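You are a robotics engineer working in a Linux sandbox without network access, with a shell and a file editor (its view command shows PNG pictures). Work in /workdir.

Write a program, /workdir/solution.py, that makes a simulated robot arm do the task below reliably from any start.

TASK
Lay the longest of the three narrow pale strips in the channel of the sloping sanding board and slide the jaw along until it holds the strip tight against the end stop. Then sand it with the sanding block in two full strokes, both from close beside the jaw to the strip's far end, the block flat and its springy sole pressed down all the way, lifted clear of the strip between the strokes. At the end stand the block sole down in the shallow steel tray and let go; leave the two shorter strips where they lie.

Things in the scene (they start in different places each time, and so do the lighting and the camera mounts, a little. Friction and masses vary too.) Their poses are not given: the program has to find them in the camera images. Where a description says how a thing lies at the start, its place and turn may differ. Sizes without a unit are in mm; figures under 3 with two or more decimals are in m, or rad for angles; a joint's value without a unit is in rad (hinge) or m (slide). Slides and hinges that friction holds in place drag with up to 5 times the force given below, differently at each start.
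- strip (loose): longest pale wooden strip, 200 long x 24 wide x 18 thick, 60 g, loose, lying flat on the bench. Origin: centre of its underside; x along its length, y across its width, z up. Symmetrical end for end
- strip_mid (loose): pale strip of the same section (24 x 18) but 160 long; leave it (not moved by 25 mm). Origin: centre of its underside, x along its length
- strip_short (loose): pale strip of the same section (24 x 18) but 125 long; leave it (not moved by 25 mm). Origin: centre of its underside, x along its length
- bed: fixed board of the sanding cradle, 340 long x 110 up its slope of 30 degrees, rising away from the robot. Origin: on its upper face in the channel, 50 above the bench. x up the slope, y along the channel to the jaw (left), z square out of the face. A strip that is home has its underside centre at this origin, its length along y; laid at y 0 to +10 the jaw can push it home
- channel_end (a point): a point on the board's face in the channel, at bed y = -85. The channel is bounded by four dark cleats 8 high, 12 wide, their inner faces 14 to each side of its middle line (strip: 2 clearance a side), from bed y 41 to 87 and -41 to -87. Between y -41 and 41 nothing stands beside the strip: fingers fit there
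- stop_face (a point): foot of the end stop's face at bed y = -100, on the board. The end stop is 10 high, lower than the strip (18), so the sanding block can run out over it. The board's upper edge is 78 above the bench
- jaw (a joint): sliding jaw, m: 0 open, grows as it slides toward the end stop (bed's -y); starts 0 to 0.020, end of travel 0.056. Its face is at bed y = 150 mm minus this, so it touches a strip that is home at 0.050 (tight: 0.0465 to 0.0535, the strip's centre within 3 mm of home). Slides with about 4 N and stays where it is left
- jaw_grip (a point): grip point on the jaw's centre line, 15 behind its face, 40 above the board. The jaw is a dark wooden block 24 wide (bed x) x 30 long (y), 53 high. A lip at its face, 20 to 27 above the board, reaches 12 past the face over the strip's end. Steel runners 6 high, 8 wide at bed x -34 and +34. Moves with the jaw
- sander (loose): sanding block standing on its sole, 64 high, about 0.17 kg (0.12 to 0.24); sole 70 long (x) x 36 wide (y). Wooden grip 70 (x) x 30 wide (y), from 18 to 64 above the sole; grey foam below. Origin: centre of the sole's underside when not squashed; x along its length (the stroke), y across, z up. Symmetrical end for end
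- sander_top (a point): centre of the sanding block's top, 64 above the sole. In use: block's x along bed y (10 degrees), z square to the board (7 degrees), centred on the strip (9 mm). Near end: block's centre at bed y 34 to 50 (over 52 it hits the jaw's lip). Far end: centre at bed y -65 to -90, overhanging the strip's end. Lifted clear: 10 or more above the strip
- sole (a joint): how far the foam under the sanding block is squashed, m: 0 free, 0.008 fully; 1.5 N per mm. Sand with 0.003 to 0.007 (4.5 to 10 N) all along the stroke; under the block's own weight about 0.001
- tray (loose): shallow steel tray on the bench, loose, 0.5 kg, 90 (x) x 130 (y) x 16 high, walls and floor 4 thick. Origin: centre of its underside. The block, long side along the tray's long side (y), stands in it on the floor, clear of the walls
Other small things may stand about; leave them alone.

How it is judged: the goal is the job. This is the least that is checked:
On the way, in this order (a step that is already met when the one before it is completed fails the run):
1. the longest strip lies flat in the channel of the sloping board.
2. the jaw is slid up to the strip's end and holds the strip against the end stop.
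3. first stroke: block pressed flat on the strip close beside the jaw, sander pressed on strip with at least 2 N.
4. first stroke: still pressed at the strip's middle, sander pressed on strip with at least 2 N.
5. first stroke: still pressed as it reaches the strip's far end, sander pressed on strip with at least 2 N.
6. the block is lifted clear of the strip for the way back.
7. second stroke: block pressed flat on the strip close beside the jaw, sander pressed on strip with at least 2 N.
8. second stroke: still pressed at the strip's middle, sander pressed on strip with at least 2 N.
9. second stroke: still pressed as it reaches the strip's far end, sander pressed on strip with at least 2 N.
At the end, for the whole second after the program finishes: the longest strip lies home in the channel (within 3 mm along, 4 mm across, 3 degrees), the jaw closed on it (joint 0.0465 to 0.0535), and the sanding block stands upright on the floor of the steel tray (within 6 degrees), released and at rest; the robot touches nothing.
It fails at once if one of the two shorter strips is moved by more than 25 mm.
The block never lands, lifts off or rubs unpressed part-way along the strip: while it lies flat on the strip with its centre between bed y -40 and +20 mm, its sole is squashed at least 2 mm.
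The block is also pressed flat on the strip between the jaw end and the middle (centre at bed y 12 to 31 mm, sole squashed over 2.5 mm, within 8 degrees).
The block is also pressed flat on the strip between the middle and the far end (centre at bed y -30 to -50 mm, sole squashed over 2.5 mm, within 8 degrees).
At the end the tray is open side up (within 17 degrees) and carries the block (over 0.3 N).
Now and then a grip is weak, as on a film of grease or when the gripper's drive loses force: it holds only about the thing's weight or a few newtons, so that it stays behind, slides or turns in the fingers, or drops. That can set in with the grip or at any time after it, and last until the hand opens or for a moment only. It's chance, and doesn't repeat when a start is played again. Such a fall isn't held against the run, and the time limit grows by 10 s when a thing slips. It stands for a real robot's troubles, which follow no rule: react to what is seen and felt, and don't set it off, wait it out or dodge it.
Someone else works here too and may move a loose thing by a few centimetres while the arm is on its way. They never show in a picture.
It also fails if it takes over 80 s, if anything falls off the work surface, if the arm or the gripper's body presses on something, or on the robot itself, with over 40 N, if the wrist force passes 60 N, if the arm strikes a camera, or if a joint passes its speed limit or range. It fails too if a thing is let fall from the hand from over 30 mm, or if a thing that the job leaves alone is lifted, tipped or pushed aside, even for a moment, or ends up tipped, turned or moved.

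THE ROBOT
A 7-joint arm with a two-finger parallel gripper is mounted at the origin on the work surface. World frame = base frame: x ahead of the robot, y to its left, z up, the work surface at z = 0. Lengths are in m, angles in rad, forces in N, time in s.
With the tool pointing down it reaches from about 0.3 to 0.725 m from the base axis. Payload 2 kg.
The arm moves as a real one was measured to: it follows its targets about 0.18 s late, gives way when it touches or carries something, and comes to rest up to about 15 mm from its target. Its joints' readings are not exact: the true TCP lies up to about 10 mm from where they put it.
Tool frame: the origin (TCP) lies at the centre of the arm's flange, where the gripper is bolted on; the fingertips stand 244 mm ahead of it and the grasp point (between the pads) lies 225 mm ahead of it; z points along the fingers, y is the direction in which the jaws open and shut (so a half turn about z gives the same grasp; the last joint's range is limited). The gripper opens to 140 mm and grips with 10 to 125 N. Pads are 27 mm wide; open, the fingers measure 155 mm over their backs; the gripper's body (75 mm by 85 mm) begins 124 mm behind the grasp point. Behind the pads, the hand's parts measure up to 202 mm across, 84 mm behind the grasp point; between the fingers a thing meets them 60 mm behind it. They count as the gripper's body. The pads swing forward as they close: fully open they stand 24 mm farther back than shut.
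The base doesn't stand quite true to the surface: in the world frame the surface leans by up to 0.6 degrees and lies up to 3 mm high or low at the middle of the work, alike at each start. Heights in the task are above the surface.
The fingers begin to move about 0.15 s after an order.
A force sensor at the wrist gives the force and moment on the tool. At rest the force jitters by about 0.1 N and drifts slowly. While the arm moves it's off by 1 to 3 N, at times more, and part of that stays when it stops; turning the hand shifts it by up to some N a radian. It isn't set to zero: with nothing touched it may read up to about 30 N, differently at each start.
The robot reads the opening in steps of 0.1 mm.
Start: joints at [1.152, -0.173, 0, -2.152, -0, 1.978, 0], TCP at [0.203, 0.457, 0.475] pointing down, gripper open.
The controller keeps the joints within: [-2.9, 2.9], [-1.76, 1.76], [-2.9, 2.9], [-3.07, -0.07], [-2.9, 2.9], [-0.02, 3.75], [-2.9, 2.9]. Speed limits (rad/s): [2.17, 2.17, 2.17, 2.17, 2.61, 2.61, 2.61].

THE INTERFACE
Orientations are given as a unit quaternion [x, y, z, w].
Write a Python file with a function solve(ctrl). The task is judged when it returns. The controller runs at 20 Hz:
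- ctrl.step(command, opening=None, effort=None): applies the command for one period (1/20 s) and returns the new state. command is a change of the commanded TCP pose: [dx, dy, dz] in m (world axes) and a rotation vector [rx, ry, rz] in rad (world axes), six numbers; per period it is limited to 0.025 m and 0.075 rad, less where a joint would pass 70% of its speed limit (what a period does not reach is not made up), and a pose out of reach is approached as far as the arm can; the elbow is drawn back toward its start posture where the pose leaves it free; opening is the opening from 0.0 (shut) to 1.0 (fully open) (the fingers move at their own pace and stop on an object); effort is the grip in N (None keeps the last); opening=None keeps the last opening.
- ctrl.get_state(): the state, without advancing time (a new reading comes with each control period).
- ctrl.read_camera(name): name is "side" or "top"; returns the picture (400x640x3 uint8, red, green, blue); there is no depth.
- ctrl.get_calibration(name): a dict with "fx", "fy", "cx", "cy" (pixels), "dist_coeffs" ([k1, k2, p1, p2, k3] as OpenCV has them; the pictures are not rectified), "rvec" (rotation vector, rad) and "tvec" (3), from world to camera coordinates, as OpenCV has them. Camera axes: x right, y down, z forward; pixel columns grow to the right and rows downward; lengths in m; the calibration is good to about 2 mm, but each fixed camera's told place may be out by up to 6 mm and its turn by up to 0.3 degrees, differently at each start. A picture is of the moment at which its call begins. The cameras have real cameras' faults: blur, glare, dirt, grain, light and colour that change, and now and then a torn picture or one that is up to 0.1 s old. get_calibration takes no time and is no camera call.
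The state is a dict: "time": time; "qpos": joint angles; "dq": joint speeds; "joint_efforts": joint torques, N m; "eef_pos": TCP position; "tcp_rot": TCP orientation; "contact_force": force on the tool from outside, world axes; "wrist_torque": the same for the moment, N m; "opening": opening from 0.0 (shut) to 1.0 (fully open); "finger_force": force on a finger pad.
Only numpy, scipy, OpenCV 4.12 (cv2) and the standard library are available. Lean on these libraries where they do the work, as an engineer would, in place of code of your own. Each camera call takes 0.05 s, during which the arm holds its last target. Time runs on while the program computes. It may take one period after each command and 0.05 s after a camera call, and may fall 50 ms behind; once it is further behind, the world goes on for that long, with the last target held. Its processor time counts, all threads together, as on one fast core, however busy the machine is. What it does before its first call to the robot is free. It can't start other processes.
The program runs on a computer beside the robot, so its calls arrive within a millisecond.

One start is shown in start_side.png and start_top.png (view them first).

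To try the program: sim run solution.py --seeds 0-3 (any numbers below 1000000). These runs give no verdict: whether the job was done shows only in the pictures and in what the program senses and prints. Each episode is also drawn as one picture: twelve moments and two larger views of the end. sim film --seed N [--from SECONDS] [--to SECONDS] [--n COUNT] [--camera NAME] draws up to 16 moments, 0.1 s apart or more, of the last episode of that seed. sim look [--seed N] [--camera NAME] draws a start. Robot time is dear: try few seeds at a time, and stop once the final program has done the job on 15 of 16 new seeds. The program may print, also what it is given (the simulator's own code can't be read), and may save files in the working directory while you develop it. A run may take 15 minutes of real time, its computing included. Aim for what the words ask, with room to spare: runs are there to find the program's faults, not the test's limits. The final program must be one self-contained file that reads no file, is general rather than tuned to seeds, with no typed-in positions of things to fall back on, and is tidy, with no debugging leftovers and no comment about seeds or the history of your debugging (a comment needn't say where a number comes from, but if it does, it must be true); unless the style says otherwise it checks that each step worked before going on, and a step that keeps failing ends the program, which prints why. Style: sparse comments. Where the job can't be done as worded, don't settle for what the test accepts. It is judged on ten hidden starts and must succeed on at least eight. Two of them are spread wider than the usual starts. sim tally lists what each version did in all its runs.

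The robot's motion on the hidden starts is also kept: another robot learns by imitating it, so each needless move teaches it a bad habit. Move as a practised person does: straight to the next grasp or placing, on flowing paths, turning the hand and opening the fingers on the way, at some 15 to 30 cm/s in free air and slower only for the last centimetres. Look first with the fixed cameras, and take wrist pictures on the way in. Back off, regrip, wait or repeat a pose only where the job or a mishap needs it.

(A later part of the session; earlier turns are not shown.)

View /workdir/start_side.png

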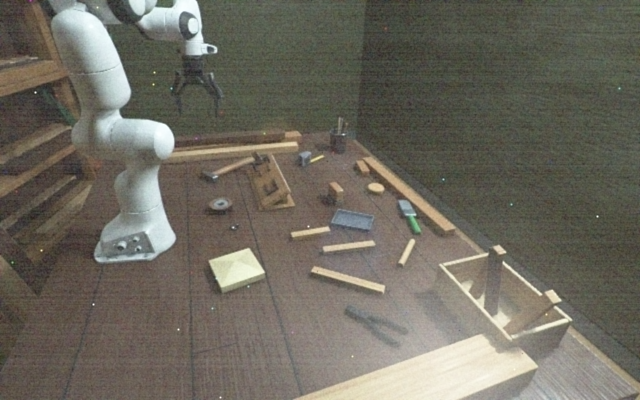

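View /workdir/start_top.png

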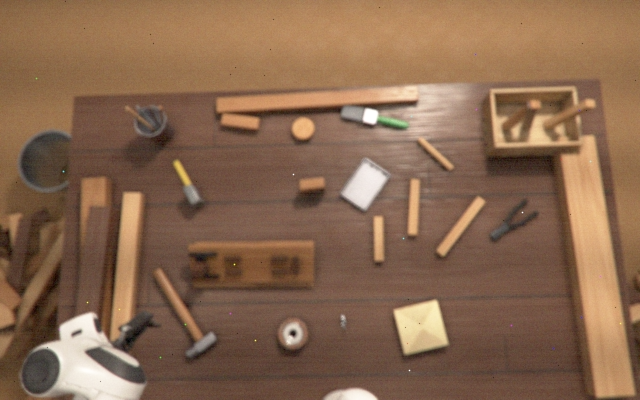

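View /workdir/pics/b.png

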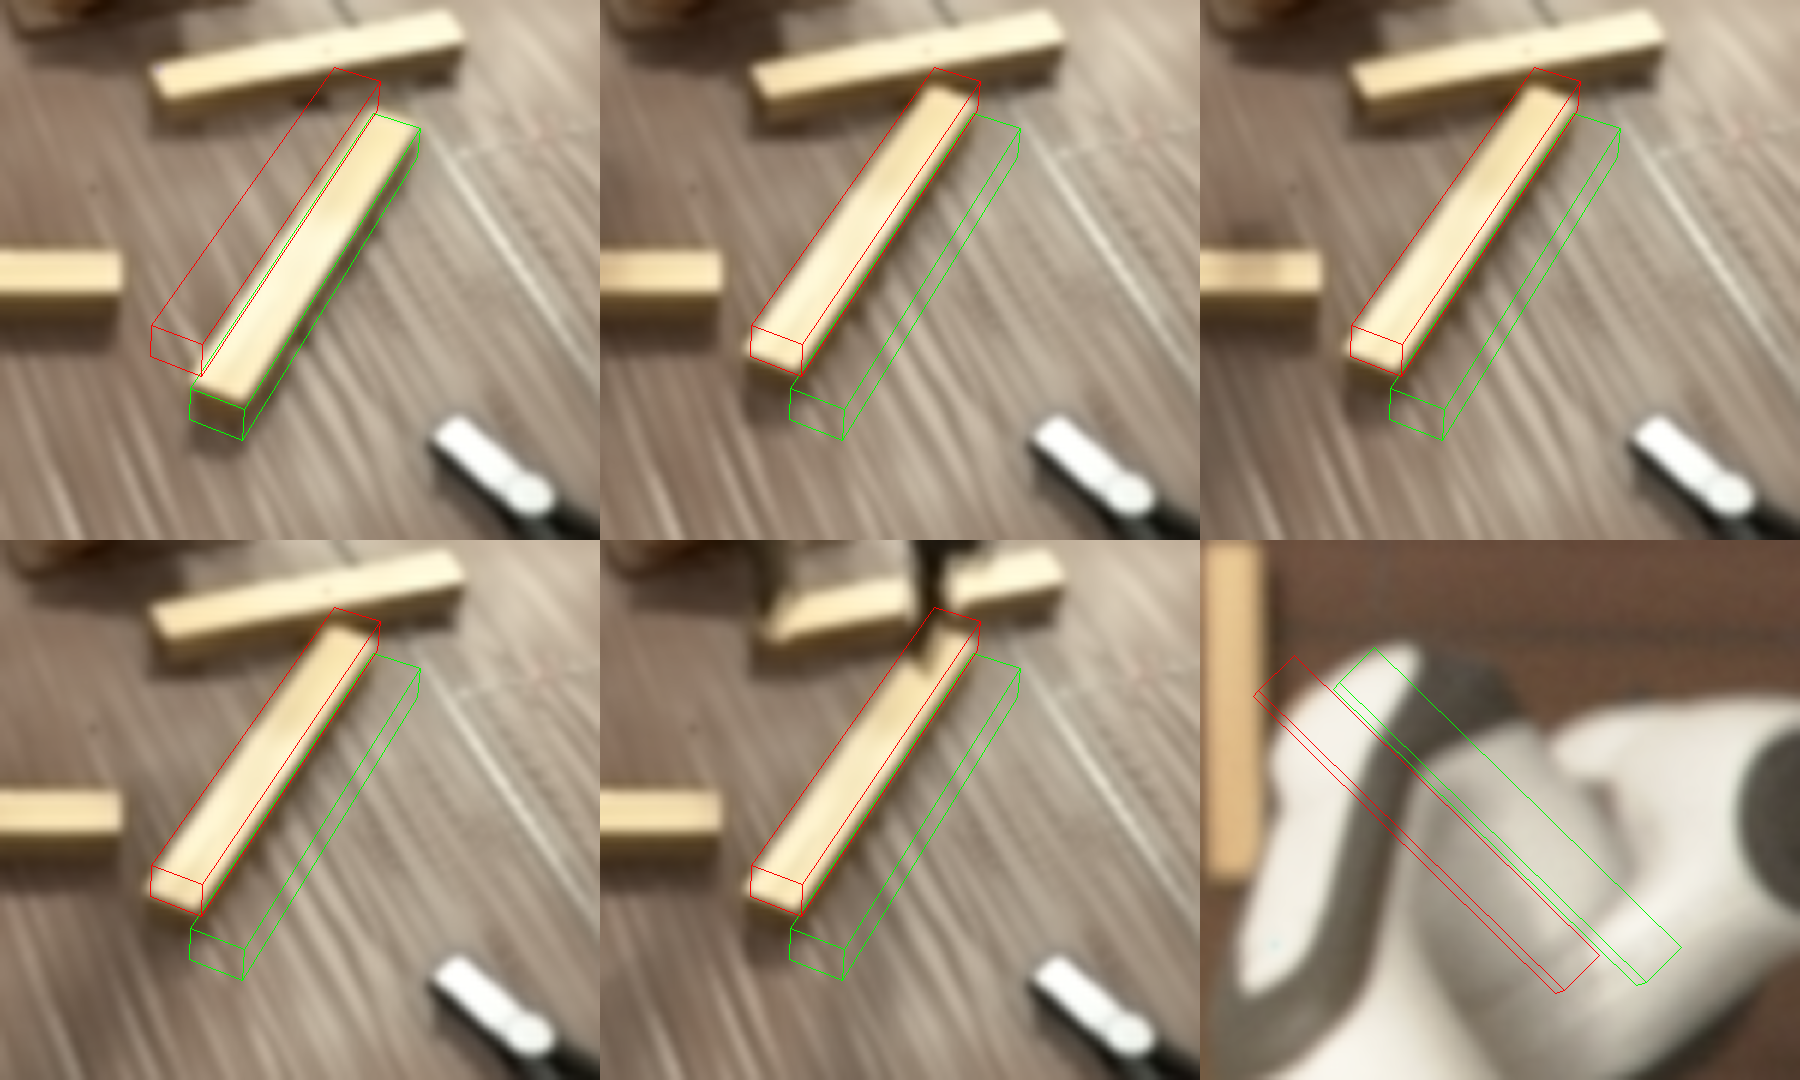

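```bash
cd /workdir; python3 - <<'E'
s=open('dev/p1_vision.py').read()
def rep(a,b):
    global s
    assert a in s,a
    s=s.replace(a,b)
rep('''    return cv2.GaussianBlur(cover.astype(np.float32) / 255, (0, 0), blur)
''','''    return cv2.GaussianBlur(cover.astype(np.float32) / 255, (0, 0), blur), kinds
''')
rep("def compare(picture, shape, pose, soften=0.0, backdrop=None):","def compare(picture, shape, pose, soften=0.0, backdrop=False, shades=None):")
rep('''    Returns the normal equations for a change of pose and the share of the contrast explained.
''','''    Known shades tie the faces of a material to one colour; backdrop explains the ground by the first picture.
''')
rep("nothing = np.zeros((6, 6)), np.zeros(6), np.nan","nothing = Match(np.zeros((6, 6)), np.zeros(6), 0.0, {})")
rep('''    cover = render(camera, shape, pose, lo, hi - lo, np.hypot(camera.blur, soften))
''','''    cover, kinds = render(camera, shape, pose, lo, hi - lo, np.hypot(camera.blur, soften))
    if shades:
        materials = (kinds - 1) // 6
        mix = (materials[:, None] == np.unique(materials)) * np.array([[shades.get(k, 0.6)] for k in kinds])
        cover = np.dstack([cover[..., 0], cover[..., 1:] @ mix])
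''')
rep("ground = plane if backdrop is None else np.c_[plane, sample(backdrop) / 100]","ground = np.c_[plane, sample(camera.backdrop) / 100] if backdrop else plane")
rep('''        mean = weight @ seen / weight.sum()
        colours = np.linalg.solve(gram, weighted @ (seen - mean))
        error = seen - mean - basis @ colours
''','''        colours = np.linalg.solve(gram, weighted @ seen)
        error = seen - basis @ colours
''')
rep('''    colours = colours @ whiten
''','''    brightness = colours[:n].mean(1)
    colours = colours @ whiten
''')
rep("    return weighted @ jac, weighted @ error.ravel(), 1 - size.sum() / max((blank ** 2).sum(), 1e-6)",
"""    score = 1 - size.sum() / max((blank ** 2).sum(), 1e-6)
    shades = shades or dict(zip(kinds, np.clip(brightness / max(brightness[-1], 1), 0.2, 1.5)))
    return Match(weighted @ jac, weighted @ error.ravel(), score, shades)""")
rep("def compare(",'Match = namedtuple("Match", "information gradient score shades")\n\n\ndef compare(')
rep("from collections import deque","from collections import deque, namedtuple")
rep("axes=np.eye(3), backdrop=False):","axes=np.eye(3), **options):")
rep("compare(p, shape, pose, soften, p.camera.backdrop if backdrop else None)","compare(p, shape, pose, soften, **options)")
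rep("sum(p[0] for p in parts)","sum(p.information for p in parts)");rep("sum(p[1] for p in parts)","sum(p.gradient for p in parts)");rep("[p[2] for p in parts]","[p.score for p in parts]")
rep("np.nan_to_num(f[1][0])","f[1][0]")
rep("def search(picture, shape, pose, reach=0.07):","def search(picture, shape, pose, shades, reach=0.07):")
rep('''    pixels = camera.project(pose(shape.points))
    flow = (camera''','''    flow = (camera''')
rep('''        cover = render(camera, shape, turned, lo, hi - lo, 1.5)
        body = 1 - cover[..., 0]
''','''        body = 1 - render(camera, shape, turned, lo, hi - lo, 1.5)[0][..., 0]
''')
rep('''    fits = [fit([picture], shape, p, steps=(1.5, 1, 0, 0)) for _, p in sorted(found, key=lambda f: -f[0])[:3]]
    return max(fits + [(pose, np.zeros(1))], key=lambda f: f[1][0])''','''    best = [p for _, p in sorted(found, key=lambda f: -f[0])[:3]]
    pose, _ = max((fit([picture], shape, p, steps=(2, 2, 1), shades=shades) for p in best + [pose]),
                  key=lambda f: f[1][0])
    return fit([picture], shape, pose, shades=shades)''')
open('dev/p1_vision.py','w').write(s)

s=open('dev/p2_arm.py').read()
rep("ELBOW_PULL = np.array([0, 0, 0.84, 0, 0.54, 0, 0])\n","""ELBOW_PULL = np.array([0, 0, 0.84, 0, 0.54, 0, 0])
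# True joint angles less their readings, from carrying a strip about under the cameras.
JOINT_ERROR = np.array([-1.0, 4.5, 1.2, -4.4, 24.0, -4.6, -16.0]) * 1e-3
""")
rep('''        self.hand = Pose(state["eef_pos"], Rot.from_quat(state["tcp_rot"]).as_matrix()) @ GRASP
''','''        self.reckoned = Pose(state["eef_pos"], Rot.from_quat(state["tcp_rot"]).as_matrix()) @ GRASP
        self.hand = kinematics(self.q + JOINT_ERROR)[0]
''')
rep("self.command = self.hand @ GRASP.inv()","self.command = self.reckoned @ GRASP.inv()")
rep("target.moved(offset) @","target.moved(offset + self.hand.to(self.reckoned)) @")
rep('''overlap=0.0, speed=0.2, least=0.5):
        """Queue a move, to begin overlap seconds before the queued ones end."""''','''blend=0.4, speed=0.2, least=0.4):
        """Queue a move; the share blend of it overlaps the move before, which rounds the corner."""''')
rep("        self.moves.append((self.clock + max(self.left - min(overlap, span), 0), span, change, ease))",
"""        overlap = blend * min(span, self.moves[-1][1] if self.moves else 0, 1.6)
        self.moves.append((self.clock + max(self.left - overlap, 0), span, change, ease))""")
rep("[(self.clock, span, rate * span / 2, coast)], self.q","[(self.clock, span, rate * span / 2, coast)], self.q")
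rep('''    return 1 - (1 - min(max(s, 0.0), 1.0)) ** 2
''','''    return 2 * s if s < 0 else 1 - (1 - min(s, 1.0)) ** 2
''')
rep('''        error = self.hand.to(self.hand_at(self.clock - 2 * PERIOD))
        if loose is not None:
''','''        error = self.hand.to(self.hand_at(self.clock - 2 * PERIOD))
        if loose is not None:
            self.base[:3] -= 0.3 * loose * (loose @ error[:3])
''')
rep('''        self.read(self.ctrl.step(step, self.width / 0.14, self.effort))
''','''        self.read(self.ctrl.step(step, self.width / 0.14, self.effort))
        self.guard()
''')
rep('''    def __init__(self, ctrl):
        self.ctrl, self.clock''','''    def __init__(self, ctrl, guard):
        self.ctrl, self.guard, self.clock''');rep("= ctrl, 0.0, []","= ctrl, guard, 0.0, []")
rep('''        self.moves.append((start, reach / speed, np.r_[reach * direction, 0, 0, 0], creep))
''','''        self.moves.append((start, reach / speed, np.r_[reach * direction, 0, 0, 0], creep))

    def relax(self):
        """Stop pressing on anything."""
        self.load, self.integral = np.zeros(3), self.free_integral.copy()
''')
rep('''        bound = np.repeat''','''        if not self.load.any() and np.linalg.norm(self.force) < 3:
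            self.free_integral += 0.1 * (self.integral - self.free_integral)
        bound = np.repeat''')
rep("        self.load, self.zero =","        self.free_integral = np.zeros(6)\n        self.load, self.zero =")
rep("        start = self.clock + max(self.left - 0.25, 0)\n","        start = self.clock + max(self.left - 0.3, 0)\n")
rep('(0.002, 0.010), "block": (0.025, 0.046)}[name]','(0.004, 0.011), "block": (0.026, 0.046)}[name]')
rep("within three quarters of a turn","within a turn");rep("< 1.4 * np.pi","< 1.8 * np.pi")
rep("def walk(",'''def pad_retreat(width):
    """How far the fingertips stand back from where they are when shut."""
    return 0.1 - np.sqrt(0.1 ** 2 - (width / 2 - 0.005) ** 2)


def walk(''')
open('dev/p2_arm.py','w').write(s)
E
cat > dev/p3_job.py <<'E'


# ---------------------------------------------------------------- the job

ALONG_CHANNEL = turn(np.pi / 2 * EZ)
STRIP_TOP, LAID_AT, DIP = 0.018, 0.007, np.radians(13)
JAW_SHUT, BEHIND_JAW, PUSH_HEIGHT = 0.130, 0.196, 0.036
NEAR_END, FAR_END, LIFT = 0.042, -0.078, 0.018
SOLE_RATE, SQUASH = 1500.0, 0.005
THICKNESS = {"strip": 0.024, "block": 0.030}
GRIP_FORCE, TRAVEL_HEIGHT, TRIES = 70, 0.12, 4


class Mishap(Exception):
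    """A step went wrong in a way that another try may put right."""


class Job:
    def __init__(self, ctrl):
        self.cameras = {n: Camera(n, ctrl.get_calibration(n), blur) for n, blur in (("top", 1.4), ("side", 1.0))}
        self.arm = Arm(ctrl, self.guard)
        self.lookout, self.held, self.taken_from, self.strokes = self.arm.hand, None, None, 0
        self.offset, self.force_limit = np.zeros(3), None
        pictures = self.pictures(3)
        for picture in pictures:
            picture.camera.backdrop = picture.image
        self.poses, self.looks = survey(*pictures), {}
        for name, picture in product(("strip", "block", "tray"), pictures):
            self.mask(picture, name)
            shape, pose = LOOSE[name][0], self.poses[name]
            shades = compare(picture, shape, pose).shades
            seen, score = fit([picture], shape, pose, steps=(0, 0), shades=shades)
            self.looks[name, picture.camera.name] = seen.to(pose), score[0], shades

    def guard(self):
        if self.held and self.arm.opening < THICKNESS[self.held] - 0.01:
            name, self.held = self.held, None
            raise Mishap(f"the {name} slipped from the fingers")
        if self.force_limit and np.linalg.norm(self.arm.force) > self.force_limit:
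            raise Mishap("the hand met something")

    def place(self, name):
        """A thing's pose, corrected by what touch has shown of the cameras' error."""
        return Pose(self.poses[name].p - self.offset, self.poses[name].R)

    def on_bed(self, y, z, x=0.0, dip=0.0):
        return self.place("bed") @ Pose([x, y, z], turn(dip * EY) @ ALONG_CHANNEL)

    def where(self):
        """The carried frame's place in the board's axes."""
        return self.place("bed").inv()(self.arm.frame.p)

    def obstacles(self, *ignored):
        bed = self.place("bed")
        return [(bed, box((-55, 55), (-155, 185), (-30, 4))), (bed, box((-12, 12), (88, 180), (0, 53))),
                *[(self.place(n), LOOSE[n][0].points) for n in LOOSE if n not in ignored]]

    # ---- seeing

    def pictures(self, count, names=("top", "side")):
        frames = [[self.arm.photo(n) for n in names] for _ in range(count)]
        return [Picture(self.cameras[n], f) for n, f in zip(names, zip(*frames))]

    def mask(self, picture, name):
        """Hide the robot and whatever else may stand between the camera and the named thing."""
        picture.hidden[:] = 0
        cube = 2 * CORNERS - 1.0
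        hand = self.arm.hand.moved(np.r_[self.offset, 0, 0, 0])
        links = [*chain(self.arm.q)[1:5, :3, 3], hand(-0.33 * EZ), hand(-0.28 * EZ)]
        for a, b in zip(links, links[1:]):
            hide(picture, np.r_[a + 0.06 * cube, b + 0.06 * cube])
        side = self.arm.opening / MM / 2
        for part in [box((-38, 38), (-44, 44), (-240, -115)),
                     *[box((-18, 18), (s * side, s * (side + 40)), (-140, -42)) for s in (-1, 1)],
                     *[box((-16, 16), (s * side, s * (side + 10)), (-45, 19)) for s in (-1, 1)]]:
            hide(picture, hand(part), 2)
        if self.held == name:
            return
        if self.held:
            hide(picture, (hand @ self.arm.grip.inv())(LOOSE[self.held][0].points), 3)
        eye, bed, spot = picture.camera.pose.p, self.poses["bed"], self.poses[name].p
        if spot[1] > bed.p[1] - 0.1 and spot[2] < 0.02:
            hide(picture, bed(BED.points[:32]), 1)
        for other in set(LOOSE) - {name, self.held}:
            if "strip" in other or np.linalg.norm(self.poses[other].p - eye) < np.linalg.norm(spot - eye):
                hide(picture, self.poses[other](LOOSE[other][0].points), 1)

    def clearest_view(self, name):
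        shares = {}
        for camera in self.cameras.values():
            blank = SimpleNamespace(camera=camera, hidden=np.zeros(camera.backdrop.shape[:2], np.uint8))
            self.mask(blank, name)
            corners = self.poses[name](LOOSE[name][0].points)
            spots = np.linspace(corners, corners[::-1], 7).reshape(-1, 3)
            u, v = np.clip(camera.project(spots).astype(int), 0, np.array(blank.hidden.shape[::-1]) - 1).T
            shares[camera.name] = 1 - blank.hidden[v, u].mean()
        best = "top" if shares["top"] > min(0.9, shares["side"]) else "side"
        return best if shares[best] > 0.5 else None

    def has_moved(self, name, view):
        """Take one picture, and update the thing's pose if it is plainly somewhere else."""
        picture, = self.pictures(1, [view])
        self.mask(picture, name)
        bias, usual, shades = self.looks[name, view]
        shape, old = LOOSE[name][0], self.poses[name].moved(-bias)
        stayed = compare(picture, shape, old, shades=shades).score
        print(f"  look {self.arm.time:.2f} {name} {view} {stayed:.2f}/{usual:.2f}") if stayed <= usual - 0.1 else 0  # DEV
        if stayed > usual - 0.1:
            return False
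        pose, score = search(picture, shape, old, shades)
        change = old.to(pose)
        print(f"    -> {score[0]:.2f}", np.round(change[[0, 1, 5]] * [1e3, 1e3, 57], 1))  # DEV
        plainly = score[0] > max(usual - 0.25, stayed + 0.08)
        if plainly and (np.linalg.norm(change[:2]) > 0.008 or abs(change[5]) > 0.25):
            self.poses[name] = pose.moved(bias)
            return True
        return False

    def watch(self, name, until):
        """Run the queued moves with an eye on a thing; True as soon as it has been moved."""
        arm, due = self.arm, 0.0
        while arm.left > until:
            view = None
            if arm.left < 2.2 and arm.clock >= due:
                due = arm.clock + min(0.45, max(arm.left - until - 0.08, 0.2))
                view = self.clearest_view(name)
            arm.tick(hold=view is not None)
            if view and self.has_moved(name, view):
                return True
        return False

    def see_strip(self, guess, spread):
        pictures = self.pictures(1)
        for picture in pictures:
            self.mask(picture, "strip")
        DUMP(self, pictures, guess)  # DEV
        pose, scores = fit(pictures, STRIPS[200], guess, spread, (2, 2, 1, 1, 0), guess.R, backdrop=True)
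        return pose, scores.max()

    def find_again(self, name):
        """Withdraw from the cameras' view and look for a thing anew."""
        arm = self.arm
        arm.carry(grip_on(name, 0.0))
        arm.shift(max(TRAVEL_HEIGHT + 0.02 - arm.goal[2], 0.02) * EZ)
        arm.go(min(turns(self.lookout @ arm.grip.inv(), arm.goal[5]),
                   key=lambda c: walk(arm.q_goal, arm.grip, [arm.goal, c])[1]))
        arm.run()
        top, side = self.pictures(3)
        pose, score = find_loose(top, name)
        bed = self.poses["bed"]
        x, y, _ = bed.inv()(pose.p + 0.05 * EZ)
        if name == "strip" and abs(x) < 0.06 and -0.155 < y < 0.185:
            turned = turn((pose.yaw - bed.yaw) * EZ)
            pose, scores = fit([top, side], STRIPS[200], bed @ Pose([x, y, 0.004], turned),
                               [0.02, 0.02, 0.006, 0.1, 0.05, 0.1], (3, 3, 2, 2, 1, 0, 0), bed.R, backdrop=True)
            score = scores.mean() + 0.2
        else:
            pose = fit([top, side], LOOSE[name][0], pose.moved(np.r_[0, 0, self.looks_level(name), 0, 0, 0]))[0]
        print(f"found {name} {score:.2f}", pose.p.round(3))  # DEV
        if score < 0.8:
            raise Failure(f"the {name} is not to be seen the right way up")
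        self.poses[name] = pose

    def looks_level(self, name):
        return self.poses["tray"].p[2]

    # ---- choosing how to hold things

    def leans(self, name, stations):
        """To each side, the lean that best keeps the arm from folding up on itself over the board."""
        way = [coordinates(pose, np.pi / 2) for pose in stations]
        best = []
        for side in (1, -1):
            q, costs = np.array([0.2, -0.1, 0, -2.3, 0, 2.2, -1.3]), []
            for lean in side * np.radians(np.arange(50, -1, -10)):
                grip, elbows = grip_on(name, lean), []
                start = coordinates(kinematics(q)[0] @ grip.inv(), np.pi / 2)
                for a, b in zip([start, *way], way):
                    q = trace(q, grip, a, b)[0][-1]
                    elbows.append(q[3])
                away_from_jaw = name == "strip" and lean < 0
                costs.append((150 * max(-2.85 - min(elbows), 0) ** 2 + 2 * lean ** 2 + away_from_jaw, lean))
            best.append(min(costs))
        return {lean: cost for cost, lean in best}

    def room(self, name, c, lean, flip):
        """The opening and the grasp's place along the thing that leave the fingers most room."""
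        obstacles, options = self.obstacles(name), []
        for along, spare in product((0, -0.01, 0.01) if name == "strip" else (0,), (0.018, 0.015, 0.012, 0.009)):
            width = THICKNESS[name] + 2 * spare
            room = clearance(pose_at(c) @ grip_on(name, lean, flip, along), width, obstacles)
            options.append((min(room - 0.002, spare) - 0.2 * abs(along), width, along))
            if options[0][0] == 0.018:
                break
        return max(options)

    def plan(self, name, stations):
        """The cheapest way to take a thing, work with it on the board and, for the block, put it in the tray."""
        arm, plans = self.arm, []
        for (lean, fold), flip in product(self.leans(name, stations).items(), (0, 1)):
            grip = grip_on(name, lean, flip)
            start = arm.as_carried(grip)
            for pick in turns(self.place(name), start[5]):
                if abs(arm.q[6] - (pick[5] - start[5])) > 5.0:
                    continue
                q, cost = walk(arm.q, grip, [start, raised(pick, TRAVEL_HEIGHT), pick])
                if cost + fold > min(plans, default=[20])[0]:
                    continue
                cost += fold + 400 * max(0.012 - self.room(name, pick, lean, flip)[0], 0)
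                for work in turns(stations[0], pick[5], 2 * np.pi):
                    way = [coordinates(pose, work[5]) for pose in stations]
                    over = [np.r_[c[:2], TRAVEL_HEIGHT, c[3:]] for c in (pick, work)]
                    q_work, extra = walk(q, grip, [pick, *over, *way])
                    if name == "block" and cost + extra < min(plans, default=[20])[0]:
                        extra += self.tray_turn(q_work, grip, way[-1])[0]
                    plans.append((cost + extra, lean, flip, pick[5] - start[5], work[5] - pick[5]))
        print(f"plan {arm.time:.2f}", name, np.round(sorted(plans)[:2], 2).tolist())  # DEV
        if min(plans, default=[20])[0] >= 20:
            raise Failure(f"there is no way to reach the {name} and work with it")
        return min(plans)[1:]

    def tray_spot(self):
        return self.place("tray") @ Pose([0, 0, 0.004], ALONG_CHANNEL)

    def tray_turn(self, q, grip, start):
        obstacles, lifted = self.obstacles("tray", "block"), np.r_[start[:2], TRAVEL_HEIGHT, start[3:]]
        return min((walk(q, grip, [start, lifted, raised(c, TRAVEL_HEIGHT), c])[1]
                    + 400 * max(0.012 - clearance(pose_at(c) @ grip, 0.055, obstacles), 0), c[5])
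                   for c in turns(self.tray_spot(), start[5]))

    # ---- handling

    def weak(self):
        return self.arm.squeeze < GRIP_FORCE / 2

    def grasp(self, name):
        arm = self.arm
        for _ in range(TRIES):
            arm.fingers(0.0, speed=0.08, effort=GRIP_FORCE)
            while self.weak() and arm.width > 0:
                arm.tick()
            arm.wait(0.1)
            print(f"grasp {arm.time:.2f} {arm.opening * 1e3:.1f} {arm.squeeze:.0f}")  # DEV
            if not -0.0055 < arm.opening - THICKNESS[name] < 0.003:
                break
            if not self.weak():
                self.held = name
                return
            self.let_go(THICKNESS[name] + 0.016)
        self.let_go(THICKNESS[name] + 0.02)
        raise Mishap(f"the fingers got no proper hold of the {name}")

    def let_go(self, width):
        arm, self.held = self.arm, None
        arm.relax()
        arm.fingers(width, speed=0.08)
        for _ in range(20):
            arm.tick()
            if arm.opening > width - 0.005:
                break

    def approach(self, name, spot, over, above, until):
        """Travel to a spot and down, following the named thing if it is moved. Returns the spot's coordinates."""
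        arm = self.arm
        for _ in range(2 * TRIES):
            c = spot()
            arm.go(raised(c, over))
            arm.go(raised(c, above))
            if not self.watch(name, until):
                return c
            over = min(over, max(arm.aim(arm.clock)[2] - c[2], 0.08))
            arm.brake(0.6)
        raise Failure(f"the {name} keeps moving")

    def pick(self, name, stations):
        """Take a thing from the bench. Returns the yaw at which to bring it to the board."""
        arm = self.arm
        lean, flip, turn_to, turn_on = self.plan(name, stations)
        arm.carry(grip_on(name, lean, flip))
        yaw, over = arm.goal[5] + turn_to, TRAVEL_HEIGHT - (name == "block") * 0.015
        if arm.goal[2] < over:
            arm.shift(max(over - arm.goal[2], 0.03) * EZ + 0.008 * self.poses["bed"].R[:, 1])
            arm.run(until=arm.left - 0.2)

        def spot():
            c = min(turns(self.place(name), yaw), key=lambda c: abs(c[5] - yaw))
            _, width, along = self.room(name, c, lean, flip)
            arm.fingers(width)
            return np.r_[pose_at(c)(along * EX), c[3:]]

        arm.tare()
        self.force_limit = 22
        if name == "strip":
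            c = self.approach(name, spot, over, 0.006, 0.3)
            self.force_limit = None
            touched = arm.feel(-EZ, 0.03, 2.0)
            sunk = 0.004 + pad_retreat(arm.opening) * np.cos(lean)
            level = arm.frame.p[2] + sunk
            print("touch", np.round((arm.frame.p + sunk * EZ - c[:3]) * 1e3, 1))  # DEV
            arm.relax()
            if not touched or level - c[2] > 0.011:
                raise Mishap("the fingertips did not reach the bench beside the strip")
            self.offset = self.offset + (c[2] - level) * EZ
            arm.shift(sunk * EZ, least=0.25)
        else:
            c = self.approach(name, spot, over, 0.0, 0.5)
            arm.run()
            self.force_limit, level = None, c[2]
        self.grasp(name)
        self.taken_from = np.r_[c[:2], level, c[3:]]
        frame = arm.frame
        print("in hand", np.round((frame.p - self.taken_from[:3]) * 1e3, 1))  # DEV
        arm.carry(Pose([*frame.p[:2], level], frame.R).inv() @ arm.hand)
        self.taken_from[5] = arm.goal[5]
        return arm.goal[5] + turn_on

    def bring(self, target, yaw):
        """Queue the way up, across and down to a pose over the board."""
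        arm, end = self.arm, coordinates(target, yaw)
        arm.shift((TRAVEL_HEIGHT - arm.goal[2]) * EZ)
        arm.go(raised(end, TRAVEL_HEIGHT - end[2]))
        arm.go(end)

    def put_down(self, reach):
        """Lower the held thing until it stands, let go and rise. Returns where the carried frame stopped."""
        arm, name = self.arm, self.held
        if not arm.feel(-EZ, reach, 2.0, speed=0.025 if reach < 0.04 else 0.04):
            raise Failure(f"the {name} found nothing to stand on")
        stood = arm.frame
        self.let_go(THICKNESS[name] + 0.026)
        arm.shift(0.08 * EZ)
        arm.run()
        return stood

    def persist(self, name, step):
        """Do a step. After a mishap, put the thing back or find it again, and try anew."""
        arm = self.arm
        for attempt in range(TRIES):
            try:
                if attempt:
                    self.recover(name)
                return step()
            except Mishap as mishap:
                print(f"{arm.time:.1f} s: {mishap}")
                self.force_limit = None
                arm.relax()
                arm.brake()
        raise Failure(f"the work with the {name} keeps going wrong")

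    def recover(self, name):
        arm = self.arm
        if self.held:
            if np.linalg.norm(arm.goal[:2] - self.taken_from[:2]) > 0.02:
                arm.shift(max(TRAVEL_HEIGHT - arm.goal[2], 0) * EZ)
                arm.go(raised(self.taken_from, TRAVEL_HEIGHT))
            arm.go(raised(self.taken_from, 0.03))
            self.put_down(0.06)
        self.find_again(name)

    # ---- the strip and the jaw

    def lay_strip(self):
        arm, along = self.arm, self.poses["bed"].R[:, 1]
        if self.poses["strip"].p[2] > 0.02:
            self.retake_strip()
        else:
            hover = self.on_bed(LAID_AT - 0.003, 0.026, -0.005, DIP)
            self.bring(hover, self.pick("strip", [hover, self.on_bed(LAID_AT, 0.003, 0, DIP)]))
            arm.run(until=0.05)
            guess = arm.frame.moved(np.r_[self.offset, 0, 0, 0])
            seen, score = self.see_strip(guess, [0.004, 0.003, 0.002, 0.005, 0.03, 0.005])
            shift, twist = guess.to(seen).reshape(2, 3) @ guess.R
            print(f"strip seen {arm.time:.2f} {score:.2f}", np.round(shift * 1e3, 1), np.round(twist * 57, 2))  # DEV
            if abs(twist[1]) > 0.12:
                raise Mishap("the strip has turned in the fingers")
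        self.seat_strip()
        self.reach_behind_jaw()
        self.check_strip()

    def seat_strip(self):
        """Dip the strip's upper edge into the channel, slide it up to the cleats and let it settle flat."""
        arm, bed = self.arm, self.poses["bed"]
        up_slope, _, normal = bed.R.T
        arm.go(self.on_bed(LAID_AT, 0.016, -0.005, DIP))
        if not arm.feel(-normal, 0.03, 2.0):
            raise Mishap("the strip did not meet the board")
        print(f"strip down {arm.time:.2f}", np.round(self.where() * 1e3, 1))  # DEV
        arm.creep(up_slope, 0.02, 0.018)
        while arm.left > 0 and -arm.force @ up_slope < 2.0 + 0.7 * max(arm.force @ normal, 2):
            arm.tick(loose=normal)
        met = arm.left > 0
        arm.stay()
        for _ in range(3):
            arm.tick(loose=normal)
        wall, _, height = self.where()
        print(f"wall {arm.time:.2f}", met, np.round(self.where() * 1e3, 1), np.round(bed.R.T @ arm.force, 1))  # DEV
        if met and height < 0.007 and not self.weak():
            self.offset = self.offset + up_slope * (0.0005 - wall)
        self.let_go(0.036)
        self.poses["strip"] = bed @ Pose([-0.001, LAID_AT, 0], ALONG_CHANNEL)

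    def check_strip(self):
        arm = self.arm
        arm.run(until=0.5)
        seen, score = self.see_strip(self.poses["strip"], [0.008, 0.008, 0.006, 0.02, 0.04, 0.04])
        place = self.poses["bed"].inv() @ seen
        (x, y, z), askew = place.p, np.abs(place.R[[0, 2], 0]).max()
        print(f"check {arm.time:.2f} {score:.2f}", np.round(place.p * 1e3, 1), np.round(place.R[[0, 2], 0] * 57, 1))  # DEV

    def retake_strip(self):
        raise Failure("todo")

    def reach_behind_jaw(self):
        """Queue the way over the jaw, the leading corner of the shut fingers being the carried point."""
        arm = self.arm
        _, along, normal = self.poses["bed"].R.T
        flip, options = int(arm.hand.R[:, 0] @ along < 0), []
        for lean, upright in product(np.radians([8, 20, 30]), (DIP, 2 * DIP)):
            R, tilt = leaning(lean, flip), turn(upright * EX)
            corner = TIP * R[:, 2] - HALF_PAD * np.array([np.cos(lean), 0, -np.sin(lean)])
            grip, over = Pose(-tilt @ corner, tilt @ R), 0.067 + 2 * HALF_PAD * np.sin(lean)
            start = arm.as_carried(grip)
            way = [coordinates(self.on_bed(*s), start[5]) for s in ((BEHIND_JAW, over), (JAW_SHUT, PUSH_HEIGHT))]
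            options.append((walk(arm.q, grip, [start, raised(start, 0.05), *way])[1], over, grip))
        _, over, grip = min(options, key=lambda o: o[0])
        arm.carry(grip)
        arm.shift((over - self.where()[2]) * -self.arm.hand.R[:, 2] / abs(self.arm.hand.R[:, 2] @ normal))
        arm.go(self.on_bed(BEHIND_JAW, over), blend=0.55)
        arm.go(self.on_bed(BEHIND_JAW, PUSH_HEIGHT), blend=0.45)
        arm.wait(0.55)
        arm.fingers(0.003, effort=20)

    def close_jaw(self):
        """Push until the jaw stands still under clearly more force than it took to slide it."""
        arm, along = self.arm, self.poses["bed"].R[:, 1]
        arm.creep(-along, 0.4, 0.05)
        arm.moves[-1] = (*arm.moves[-1][:3], lambda s: ease(s, 0.03))
        arm.tare()
        drag, trail = 0.0, deque([np.inf], maxlen=5)
        while arm.left > 0:
            y, push = self.where()[1], arm.force @ along
            trail.append(y)
            if y > JAW_SHUT + 0.014:
                drag = max(drag, push)
            elif push > drag + 6 and trail[0] - y < 0.0015:
                break
            if push > 38:
                break
            arm.base[:3] += along * max(-arm.error[:3] @ along - 0.006, 0)
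            arm.load = arm.load + 0.35 * (-0.7 * max(push - 1, 0) * along - arm.load)
            arm.tick()
        y += push * 1e-4
        print(f"jaw end {arm.time:.2f} y {y * 1e3:.1f} push {push:.1f} drag {drag:.1f}")  # DEV
        arm.stay(along)
        arm.relax()
        arm.wait(0.15)
        if abs(y - JAW_SHUT) > 0.012:
            raise Failure("the jaw did not close on the strip")
        self.offset = self.offset + along * (JAW_SHUT - y)
        self.poses["strip"] = self.poses["bed"] @ Pose([0, 0, 0], ALONG_CHANNEL)

    # ---- the block

    def stroke(self, expected):
        """Press the block down and draw it to the far end. Returns the height at which it felt the strip."""
        arm = self.arm
        _, along, normal = self.poses["bed"].R.T
        if self.weak():
            raise Mishap("the grip on the block is weak")
        if not arm.feel(-normal, 0.024, 2.0):
            raise Mishap("the block did not meet the strip")
        level = self.where()[2]
        surface = first = level + arm.force @ normal / SOLE_RATE
        if abs(first - expected) > 0.006:
            raise Mishap("the block sits wrongly in the fingers")
        depth, under_way, steady, sound = surface - level, False, 0, True
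        for _ in range(110):
            pressed, (_, y, z) = arm.force @ normal, self.where()
            surface = max(surface + 0.12 * (z + pressed / SOLE_RATE - surface), first - 0.006)
            depth = min(depth + 0.001, SQUASH)
            arm.base[:3] += normal * (surface - depth - level)
            level = surface - depth
            rub = 0.7 * arm.load @ along - 0.24 * arm.force @ along
            arm.load = rub * along - SOLE_RATE * depth * normal
            sound = sound and not self.weak() and abs(surface - first) < 0.004 and (pressed > 3.5 or not under_way)
            if under_way and y < FAR_END + 0.003 and arm.left < 0.1 or not (under_way or sound):
                break
            steady = steady + 1 if pressed > 0.8 * SOLE_RATE * SQUASH else 0
            if steady >= 2 and not under_way:
                under_way = True
                arm.shift(along * (FAR_END - NEAR_END), speed=0.07)
            arm.tick()
        print(f"stroke {arm.time:.2f} surface {first * 1e3:.1f} {surface * 1e3:.1f}")  # DEV
        arm.relax()
        if not (sound and y < FAR_END + 0.01):
            raise Mishap("the block gave way in the fingers")
        return surface

    def sand(self):
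        """Do the strokes that are still due and stand the block in the tray."""
        arm, hover = self.arm, STRIP_TOP + LIFT
        if self.strokes == 2 and self.block_in_tray():
            return
        stations = [self.on_bed(*s) for s in ((NEAR_END, hover), (FAR_END, STRIP_TOP), (FAR_END, hover))]
        yaw, surface = self.pick("block", stations), STRIP_TOP
        if self.strokes < 2:
            self.bring(self.on_bed(NEAR_END, surface + 0.012), yaw)
            while arm.left > 0.35 and not self.weak():
                arm.tick()
        while self.strokes < 2:
            surface = self.stroke(surface)
            self.strokes += 1
            if self.strokes < 2:
                arm.go(self.on_bed(FAR_END, surface + LIFT))
                arm.go(self.on_bed(NEAR_END, surface + LIFT))
                arm.go(self.on_bed(NEAR_END, surface + 0.007))
        self.stow_block()

    def block_in_tray(self):
        place = self.poses["tray"].inv() @ self.poses["block"]
        return np.abs(place.p[:2]).max() < 0.018 and abs(place.R[1, 0]) > 0.95

    def stow_block(self):
        arm = self.arm
        yaw = self.tray_turn(arm.q, arm.grip, arm.goal)[1]
        arm.shift((TRAVEL_HEIGHT - arm.goal[2]) * EZ)
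        c = self.approach("tray", lambda: min(turns(self.tray_spot(), yaw), key=lambda c: abs(c[5] - yaw)),
                          TRAVEL_HEIGHT - 0.01, 0.012, 0.4)
        stood = self.put_down(0.035)
        print(f"tray {arm.time:.2f}", np.round((stood.p - c[:3]) * 1e3, 1))  # DEV
        self.poses["block"] = guess = stood.moved(np.r_[self.offset, 0, 0, 0])
        pictures = self.pictures(1)
        for picture in pictures:
            self.mask(picture, "block")
        DUMP(self, pictures, guess)  # DEV
        seen, scores = fit(pictures, BLOCK, guess, backdrop=True)
        print("block check", scores.round(2), np.round(guess.to(seen) * 1e3))  # DEV


def solve(ctrl):
    try:
        job = Job(ctrl)
        job.persist("strip", job.lay_strip)
        job.close_jaw()
        job.persist("block", job.sand)
    except Failure as reason:
        print("Stopped:", reason)
def DUMP(job, pictures, guess):  # DEV
    import pickle  # DEV
    key = '%.4f' % job.arm.ctrl.get_calibration('top')['tvec'][2]  # DEV
    D = lambda p: (p.p, p.R)  # DEV
    pickle.dump(dict(t=job.arm.time, held=job.held, guess=D(guess), bed=D(job.poses['bed']), pics=[(p.camera.name, job.arm.ctrl.get_calibration(p.camera.name), D(p.camera.pose), p.camera.backdrop.astype(np.uint8), p.image.astype(np.uint8), p.hidden) for p in pictures]), open('data/dump_%s_%05.1f.pkl' % (key, job.arm.time), 'wb'))  # DEV
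E
sed -i 's/        self.offset, self.force_limit = np.zeros(3), None/&/' dev/p3_job.py; sh dev/build.sh
cat > dev/t5.py <<'E'
import sys,pickle,glob,time,io,contextlib;sys.path.insert(0,'dev')
import full;from full import *
np.set_printoptions(precision=1,suppress=True,linewidth=200)
class Still:
    def __init__(s,f):s.d=pickle.load(open(f,'rb'));s.i=0
    def get_calibration(s,n):return s.d['cal'][n]
    def get_state(s):return s.d['state']
    def read_camera(s,n):s.i+=1;return s.d[n][(s.i//2)%3]
if __name__=='__main__':
  rng=np.random.default_rng(0);E={};T=[]
  for f in sorted(glob.glob('data/s0*')):
    j=Job(Still(f))
    for name,view in product(('strip','block','tray'),('top','side')):
        true=j.poses[name]
        for k in range(4):
            a=rng.uniform(0,7);r=rng.uniform(.015,.05)*(k>0);j.poses[name]=true.moved(np.r_[r*np.cos(a),r*np.sin(a),0,0,0,rng.uniform(-.3,.3)*(k>1)])
            with contextlib.redirect_stdout(io.StringIO()) as o:t=time.process_time();m=j.has_moved(name,view);T.append(time.process_time()-t)
            e=true.to(j.poses[name])[[0,1,5]]*[1e3,1e3,57];E.setdefault((name,view),[]).append(e)
            if np.abs(e).max()>7:print(f,name,view,k,'%.0f'%(r*1e3),e,o.getvalue().replace('\n',''))
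        j.poses[name]=true
  for k,v in E.items():print(k,np.percentile(np.abs(v),90,axis=0))
  print(np.percentile(T,[10,50,90])*1e3)
E
OPENBLAS_NUM_THREADS=1 python3 dev/t5.py
```

```text
data/s000.pkl block side 1 35 [-22.5 -42.1   1.5]   look 0.00 block side -0.58/0.44    -> 0.58 [  5.7 -62.9   1.5]
data/s000.pkl block side 2 27 [-14.1 -22.8  -3.7] 
data/s000.pkl block side 3 23 [-22.5 -42.    1.1]   look 0.00 block side -0.22/0.44    -> 0.59 [-45.4 -40.8  -3.1]
data/s000.pkl tray side 1 25 [-15.4 -20.3   0. ] 
data/s000.pkl tray side 2 48 [11.4 23.2 -4.1]   look 0.00 tray side 0.34/0.78    -> 0.79 [  3.1 -24.1   0.5]
data/s000.pkl tray side 3 37 [11.1 21.5 -3.2]   look 0.00 tray side 0.54/0.78    -> 0.79 [-16.3  -3.4 -17.8]
data/s001.pkl strip side 3 49 [2.9 8.5 0.2]   look 0.00 strip side 0.02/0.89    -> 0.77 [-45.   20.1 -15.4]
data/s001.pkl block top 2 47 [ 6.2  8.3 -1.7]   look 0.00 block top 0.09/0.92    -> 0.81 [-30.9  37.7   6.3]
data/s001.pkl block top 3 30 [ 6.4  7.4 -3.3]   look 0.00 block top 0.21/0.92    -> 0.77 [ 31.   25.4 -18. ]
data/s001.pkl block side 1 40 [-11.4 -30.5 -12.5]   look 0.00 block side -0.13/0.76    -> 0.73 [-50.8 -38.4 -12.5]
data/s001.pkl block side 2 33 [-11.1 -30.2  -4.8]   look 0.00 block side 0.14/0.76    -> 0.75 [-29.5  -2.9 -19.5]
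data/s001.pkl block side 3 44 [-11.  -29.5  -6.1]   look 0.00 block side -0.18/0.76    -> 0.75 [-50.8 -49.3   8.7]
data/s002.pkl block side 3 22 [-13.4 -17.2   0.9]   look 0.00 block side 0.57/0.76    -> 0.57 [3.6 6.4 0.6]
data/s002.pkl tray side 1 32 [ 4.6  9.4 -0.6]   look 0.00 tray side 0.55/0.90    -> 0.90 [-23.9  -6.3  -0.6]
data/s002.pkl tray side 2 29 [ 5.9 11.4 -0.7]   look 0.00 tray side 0.56/0.90    -> 0.89 [ -3.4 -15.6  14.2]
data/s002.pkl tray side 3 18 [ 4.8  9.  -0.7]   look 0.00 tray side 0.63/0.90    -> 0.90 [-1.7 25.9  2.9]
data/s003.pkl strip side 1 33 [ 0.5 12.5 -0.5]   look 0.00 strip side 0.54/0.94    -> 0.77 [33.2 15.2 -0.5]
data/s003.pkl strip side 2 35 [ 0.2 10.1 -0.3]   look 0.00 strip side 0.19/0.94    -> 0.78 [-27.8 -11.2  10. ]
data/s003.pkl strip side 3 32 [ 0.2 11.2 -0.6]   look 0.00 strip side 0.09/0.94    -> 0.77 [-25.9  30.  -17.3]
data/s003.pkl block side 1 46 [-44.9   8.3   0. ]   look 0.00 block side 0.07/0.76    -> 0.27 [48.7  8.2 38. ]
data/s003.pkl block side 2 43 [ -7.8 -29.5  16.2]   look 0.00 block side 0.21/0.76    -> 0.59 [-18.3  11.9   6. ]
data/s003.pkl block side 3 43 [-27.1  33.2  -9.4]   look 0.00 block side 0.05/0.76    -> 0.25 [ 28.8 -15.1  34.2]
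data/s003.pkl tray side 1 33 [ 2.6 12.7 -1.4]   look 0.00 tray side 0.58/0.86    -> 0.85 [-25.5  -4.   -1.4]
data/s003.pkl tray side 2 32 [ 2.3 11.2 -1.3]   look 0.00 tray side 0.66/0.86    -> 0.86 [-29.2   7.7 -13.7]
data/s003.pkl tray side 3 25 [ 2.4  9.3 -1.1]   look 0.00 tray side 0.59/0.86    -> 0.85 [ -2.5  34.1 -10.3]
data/s004.pkl strip side 2 43 [-0.2  9.3 -0.8]   look 0.00 strip side -0.25/0.94    -> 0.79 [ 36.1  33.2 -17.8]
data/s004.pkl strip side 3 21 [-1.7  8.   0.7]   look 0.00 strip side 0.14/0.94    -> 0.81 [14.5 -5.4  4.4]
data/s004.pkl block side 1 28 [  0.3 -27.7   0. ]   look 0.00 block side 0.39/0.77    -> 0.31 [ 11.7  61.7 -20.5]
data/s005.pkl strip side 2 30 [ 2.3  8.6 -1.1]   look 0.00 strip side -0.12/0.83    -> 0.60 [28.6 22.8 14.7]
data/s005.pkl strip side 3 48 [ 3.7  9.5 -0.8]   look 0.00 strip side -0.36/0.83    -> 0.59 [ -6.4 -37.5  10.7]
data/s005.pkl block side 1 22 [ -1.3 -73.3   7.4]   look 0.00 block side -0.22/0.64    -> 0.52 [ 19.3 -81.2   7.4]
data/s005.pkl block side 3 24 [ -1.7 -64.8   4.8]   look 0.00 block side 0.30/0.64    -> 0.39 [-21.  -79.5  -6.5]
data/s006.pkl strip side 1 24 [-1.1  7.3 -0.5]   look 0.00 strip side 0.59/0.96    -> 0.86 [22.5 11.8 -0.5]
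data/s006.pkl block top 1 46 [ 4.8  7.4 -0. ]   look 0.00 block top 0.19/0.91    -> 0.83 [-41.   14.1  -0. ]
data/s006.pkl block top 3 22 [ 4.8  8.7 -1.3]   look 0.00 block top 0.16/0.91    -> 0.82 [14.6 28.1 11.8]
data/s006.pkl block side 1 34 [ 8.3 28.  10.7]   look 0.00 block side 0.28/0.65    -> 0.52 [-21.3  10.8  10.7]
data/s006.pkl block side 2 42 [ 8.7 35.8 17.3]   look 0.00 block side 0.21/0.65    -> 0.48 [-28.8  16.7   6.3]
data/s007.pkl block side 1 40 [ -7.9 -30.2  11.6]   look 0.00 block side 0.37/0.67    -> 0.60 [13.2  4.2 11.6]
data/s007.pkl block side 2 41 [ -6.9 -27.4  14.9]   look 0.00 block side 0.03/0.67    -> 0.55 [  8.7 -64.9  12.6]
data/s007.pkl block side 3 31 [ -9.5 -31.5  15. ]   look 0.00 block side 0.05/0.67    -> 0.59 [-40.1 -32.   18.2]
data/s007.pkl tray side 1 43 [ 1.8 13.   0.9]   look 0.00 tray side 0.46/0.90    -> 0.90 [-15.4 -26.7   0.9]
data/s007.pkl tray side 2 32 [ 1.2 11.7  1.2]   look 0.00 tray side 0.50/0.90    -> 0.90 [28.6 -4.  10.9]
data/s007.pkl tray side 3 23 [ 1.9 12.4  1.1]   look 0.00 tray side 0.66/0.90    -> 0.90 [20.1 -1.4  8.5]
data/s009.pkl strip side 1 20 [-19.2  -3.6   0. ]   look 0.00 strip side 0.39/0.96    -> 0.67 [23.6 11.5  0.6]
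data/s009.pkl block side 1 46 [-14.2 -27.1  15.7]   look 0.00 block side 0.00/0.65    -> 0.51 [-58.8 -15.2  15.7]
data/s009.pkl block side 2 23 [-13.3 -30.1  26.1]   look 0.00 block side 0.35/0.65    -> 0.50 [-24.2 -50.2  27.7]
data/s009.pkl block side 3 38 [-13.9 -28.4  21.7]   look 0.00 block side -0.01/0.65    -> 0.51 [-49.7 -16.5  29.4]
data/s010.pkl block side 2 47 [24.2 59.1 -6.2]   look 0.00 block side -0.08/0.73    -> 0.54 [-13.1  30.2   1. ]
data/s011.pkl block top 1 35 [35.  -3.6  0. ]   look 0.00 block top 0.20/0.92    -> 0.62 [ 6.  21.3  1.6]
data/s011.pkl block top 2 44 [-8.5 43.   4.9]   look 0.00 block top 0.12/0.92    -> 0.60 [ 50.1 -25.1  -3.3]
data/s011.pkl block side 1 23 [3.9 8.6 1.4]   look 0.00 block side 0.38/0.84    -> 0.72 [-19.    8.9   1.4]
data/s011.pkl block side 2 42 [ 5.3 11.6  2.4]   look 0.00 block side 0.37/0.84    -> 0.69 [ -7.5 -28.4  19. ]
data/s011.pkl block side 3 22 [-15.  -15.7   9.1]   look 0.00 block side 0.53/0.84    -> 0.57 [ 5.2  2.9 -4.4]
data/s011.pkl tray side 1 37 [ 2.7  8.3 -0.8]   look 0.00 tray side 0.42/0.92    -> 0.94 [-34.4   8.2  -0.8]
data/s011.pkl tray side 2 24 [ 2.7  7.9 -0.9]   look 0.00 tray side 0.67/0.92    -> 0.94 [10.  30.6  9.1]
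data/s011.pkl tray side 3 32 [ 3.   7.9 -1. ]   look 0.00 tray side 0.58/0.92    -> 0.94 [13.4 38.5  9.7]
data/s012.pkl block side 1 42 [ 6.4 12.3 -1.3]   look 0.00 block side 0.06/0.88    -> 0.71 [ 35.9 -17.2  -1.3]
data/s012.pkl block side 2 21 [ 8.5 18.2 -0.1]   look 0.00 block side 0.38/0.88    -> 0.64 [24.4 32.1  3.8]
data/s012.pkl block side 3 49 [ 5.9 14.   1. ]   look 0.00 block side 0.11/0.88    -> 0.69 [ 27.8 -29.6  -3.9]
data/s013.pkl block top 1 19 [ 4.7  9.4 -2.8]   look 0.00 block top 0.22/0.89    -> 0.78 [18.  23.4 -2.8]
data/s013.pkl block top 2 44 [ 4.6  9.8 -2.2]   look 0.00 block top -0.08/0.89    -> 0.78 [-10.9 -31.2  -8.4]
data/s013.pkl block top 3 37 [ 4.6  8.8 -3.1]   look 0.00 block top -0.01/0.89    -> 0.79 [-30.8  -1.9   6.3]
data/s013.pkl block side 1 38 [ -9.3 -29.2 -10.9]   look 0.00 block side 0.04/0.77    -> 0.80 [ 18.6 -55.  -10.9]
data/s013.pkl block side 2 28 [-10.1 -31.  -25.4]   look 0.00 block side 0.48/0.77    -> 0.75 [-12.4  -3.2 -39.4]
data/s013.pkl block side 3 45 [-11.1 -29.9 -29.3]   look 0.00 block side -0.33/0.77    -> 0.74 [-50.7  -8.8 -15.8]
data/s013.pkl tray side 1 15 [ 4.   7.4 -0.9]   look 0.00 tray side 0.69/0.93    -> 0.91 [17.7  0.2 -0.9]
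data/s014.pkl block side 3 30 [ 26.4 -14.6  11.8]   look 0.00 block side 0.05/0.84    -> 0.56 [-11.   52.9 -36.7]
data/s015.pkl block side 3 42 [  3.7 -41.8  -3.5]   look 0.00 block side 0.27/0.89    -> 0.54 [ 2.6 52.  13.6]
data/s016.pkl block side 3 32 [ 1.1  8.4 -1.9]   look 0.00 block side 0.23/0.84    -> 0.59 [ -9.2 -21.7  10.7]
data/s017.pkl block side 1 39 [-13.1 -39.9  -3.2]   look 0.00 block side 0.13/0.58    -> 0.56 [-40.4 -11.5  -3.2]
data/s017.pkl block side 2 38 [-11.4 -38.6  -0.4]   look 0.00 block side 0.12/0.58    -> 0.56 [ 18.3 -15.    4.3]
data/s017.pkl block side 3 39 [ -5.7 -25.7   3.3]   look 0.00 block side 0.01/0.58    -> 0.58 [-14.7 -64.1  20.3]
data/s018.pkl strip side 1 27 [ 4.8  8.  -0.2]   look 0.00 strip side 0.39/0.94    -> 0.72 [-21.8  10.7  -0.2]
data/s018.pkl block side 1 48 [ 19.5 -43.6   0. ]   look 0.00 block side 0.08/0.87    -> 0.61 [-25.8  -4.3  30.3]
data/s018.pkl block side 2 33 [-28.7  16.2  -9.1]   look 0.00 block side 0.01/0.87    -> 0.54 [ 22.4 -67.8  43.2]
data/s018.pkl block side 3 29 [ 9.9 26.8  6.1]   look 0.00 block side 0.41/0.87    -> 0.59 [-15.3 -73.5  23.7]
data/s019.pkl block side 1 20 [ 11.5 -16.5   0. ]   look 0.00 block side 0.27/0.91    -> 0.61 [-5.4 33.5  2.4]
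data/s019.pkl block side 2 48 [-44.7 -18.7  13.3]   look 0.00 block side 0.11/0.91    -> 0.58 [ 52.3  37.1 -11.8]
data/s019.pkl block side 3 21 [20.1  7.3 11.4]   look 0.00 block side 0.31/0.91    -> 0.56 [-11.5  13.8  -9.6]
data/s020.pkl block top 3 38 [ 8.4 -1.   1.7]   look 0.00 block top 0.16/0.96    -> 0.91 [ 42.1 -18.7 -12.4]
data/s020.pkl block side 1 31 [ 8.2 11.7  4.8]   look 0.00 block side 0.09/0.88    -> 0.77 [-15.   33.    4.8]
data/s020.pkl block side 2 17 [ 6.4 11.3  4. ]   look 0.00 block side 0.15/0.88    -> 0.79 [23.3 10.7 10.2]
data/s020.pkl block side 3 36 [7.4 9.5 4.3]   look 0.00 block side 0.11/0.88    -> 0.78 [-28.4   5.6  18. ]
data/s021.pkl strip side 2 22 [ -1.5 -22.3  -3.5]   look 0.00 strip side 0.19/0.94    -> 0.68 [ 6.5 24.4  3.6]
data/s021.pkl block side 1 27 [ -3.9 -26.5   0. ]   look 0.00 block side 0.48/0.84    -> 0.58 [16.8 62.  -6. ]
data/s021.pkl tray side 1 25 [ 7.6  9.9 -1.1]   look 0.00 tray side 0.51/0.91    -> 0.87 [23.5 -9.1 -1.1]
data/s021.pkl tray side 3 35 [ 4.7  7.5 -0.3]   look 0.00 tray side 0.60/0.91    -> 0.87 [-25.6 -10.2   5.4]
data/s022.pkl block side 1 37 [-11.8 -33.5  15.8]   look 0.00 block side 0.09/0.67    -> 0.74 [ -5.5 -70.4  15.8]
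data/s022.pkl block side 2 20 [-11.1 -32.3   5.9]   look 0.00 block side 0.25/0.67    -> 0.74 [  8.8 -33.1   9.1]
data/s022.pkl block side 3 34 [-10.8 -31.8   6.6]   look 0.00 block side 0.41/0.67    -> 0.74 [11.7 -6.8 20.2]
data/s022.pkl tray side 1 31 [6.9 8.4 3.8]   look 0.00 tray side 0.36/0.92    -> 0.86 [-14.2  30.7   3.8]
data/s023.pkl block top 1 48 [14.6 -4.1  4.2]   look 0.00 block top -0.39/0.88    -> 0.88 [-32.6 -14.    4.2]
data/s023.pkl block top 2 36 [-25.8  10.8   2.5]   look 0.00 block top 0.34/0.88    -> 0.79 [-55.9  -9.4  -3.3]
data/s023.pkl block top 3 47 [-25.4  10.3   2.4]   look 0.00 block top 0.13/0.88    -> 0.80 [  4.  -26.4  14.2]
data/s023.pkl block side 1 42 [-29.9 -29.4   0. ]   look 0.00 block side 0.17/0.70    -> 0.42 [-20.5 -15.4 -64.6]
data/s023.pkl block side 2 23 [-51.9 -44.2 -73.2]   look 0.00 block side 0.05/0.70    -> 0.46 [-74.7 -43.1 -72.8]
data/s023.pkl block side 3 23 [ 4.8 11.   5.5]   look 0.00 block side 0.39/0.70    -> 0.53 [ -3.9 -10.6   1.6]
('strip', 'top') [1.1 0.8 0.2]
('strip', 'side') [3.2 7.6 0.6]
('block', 'top') [6.5 7.2 2.6]
('block', 'side') [21.3 37.2 15. ]
('tray', 'top') [0.9 0.5 0.2]
('tray', 'side') [4.6 9.7 1.2]
[ 5.1 55.1 94.3]
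```

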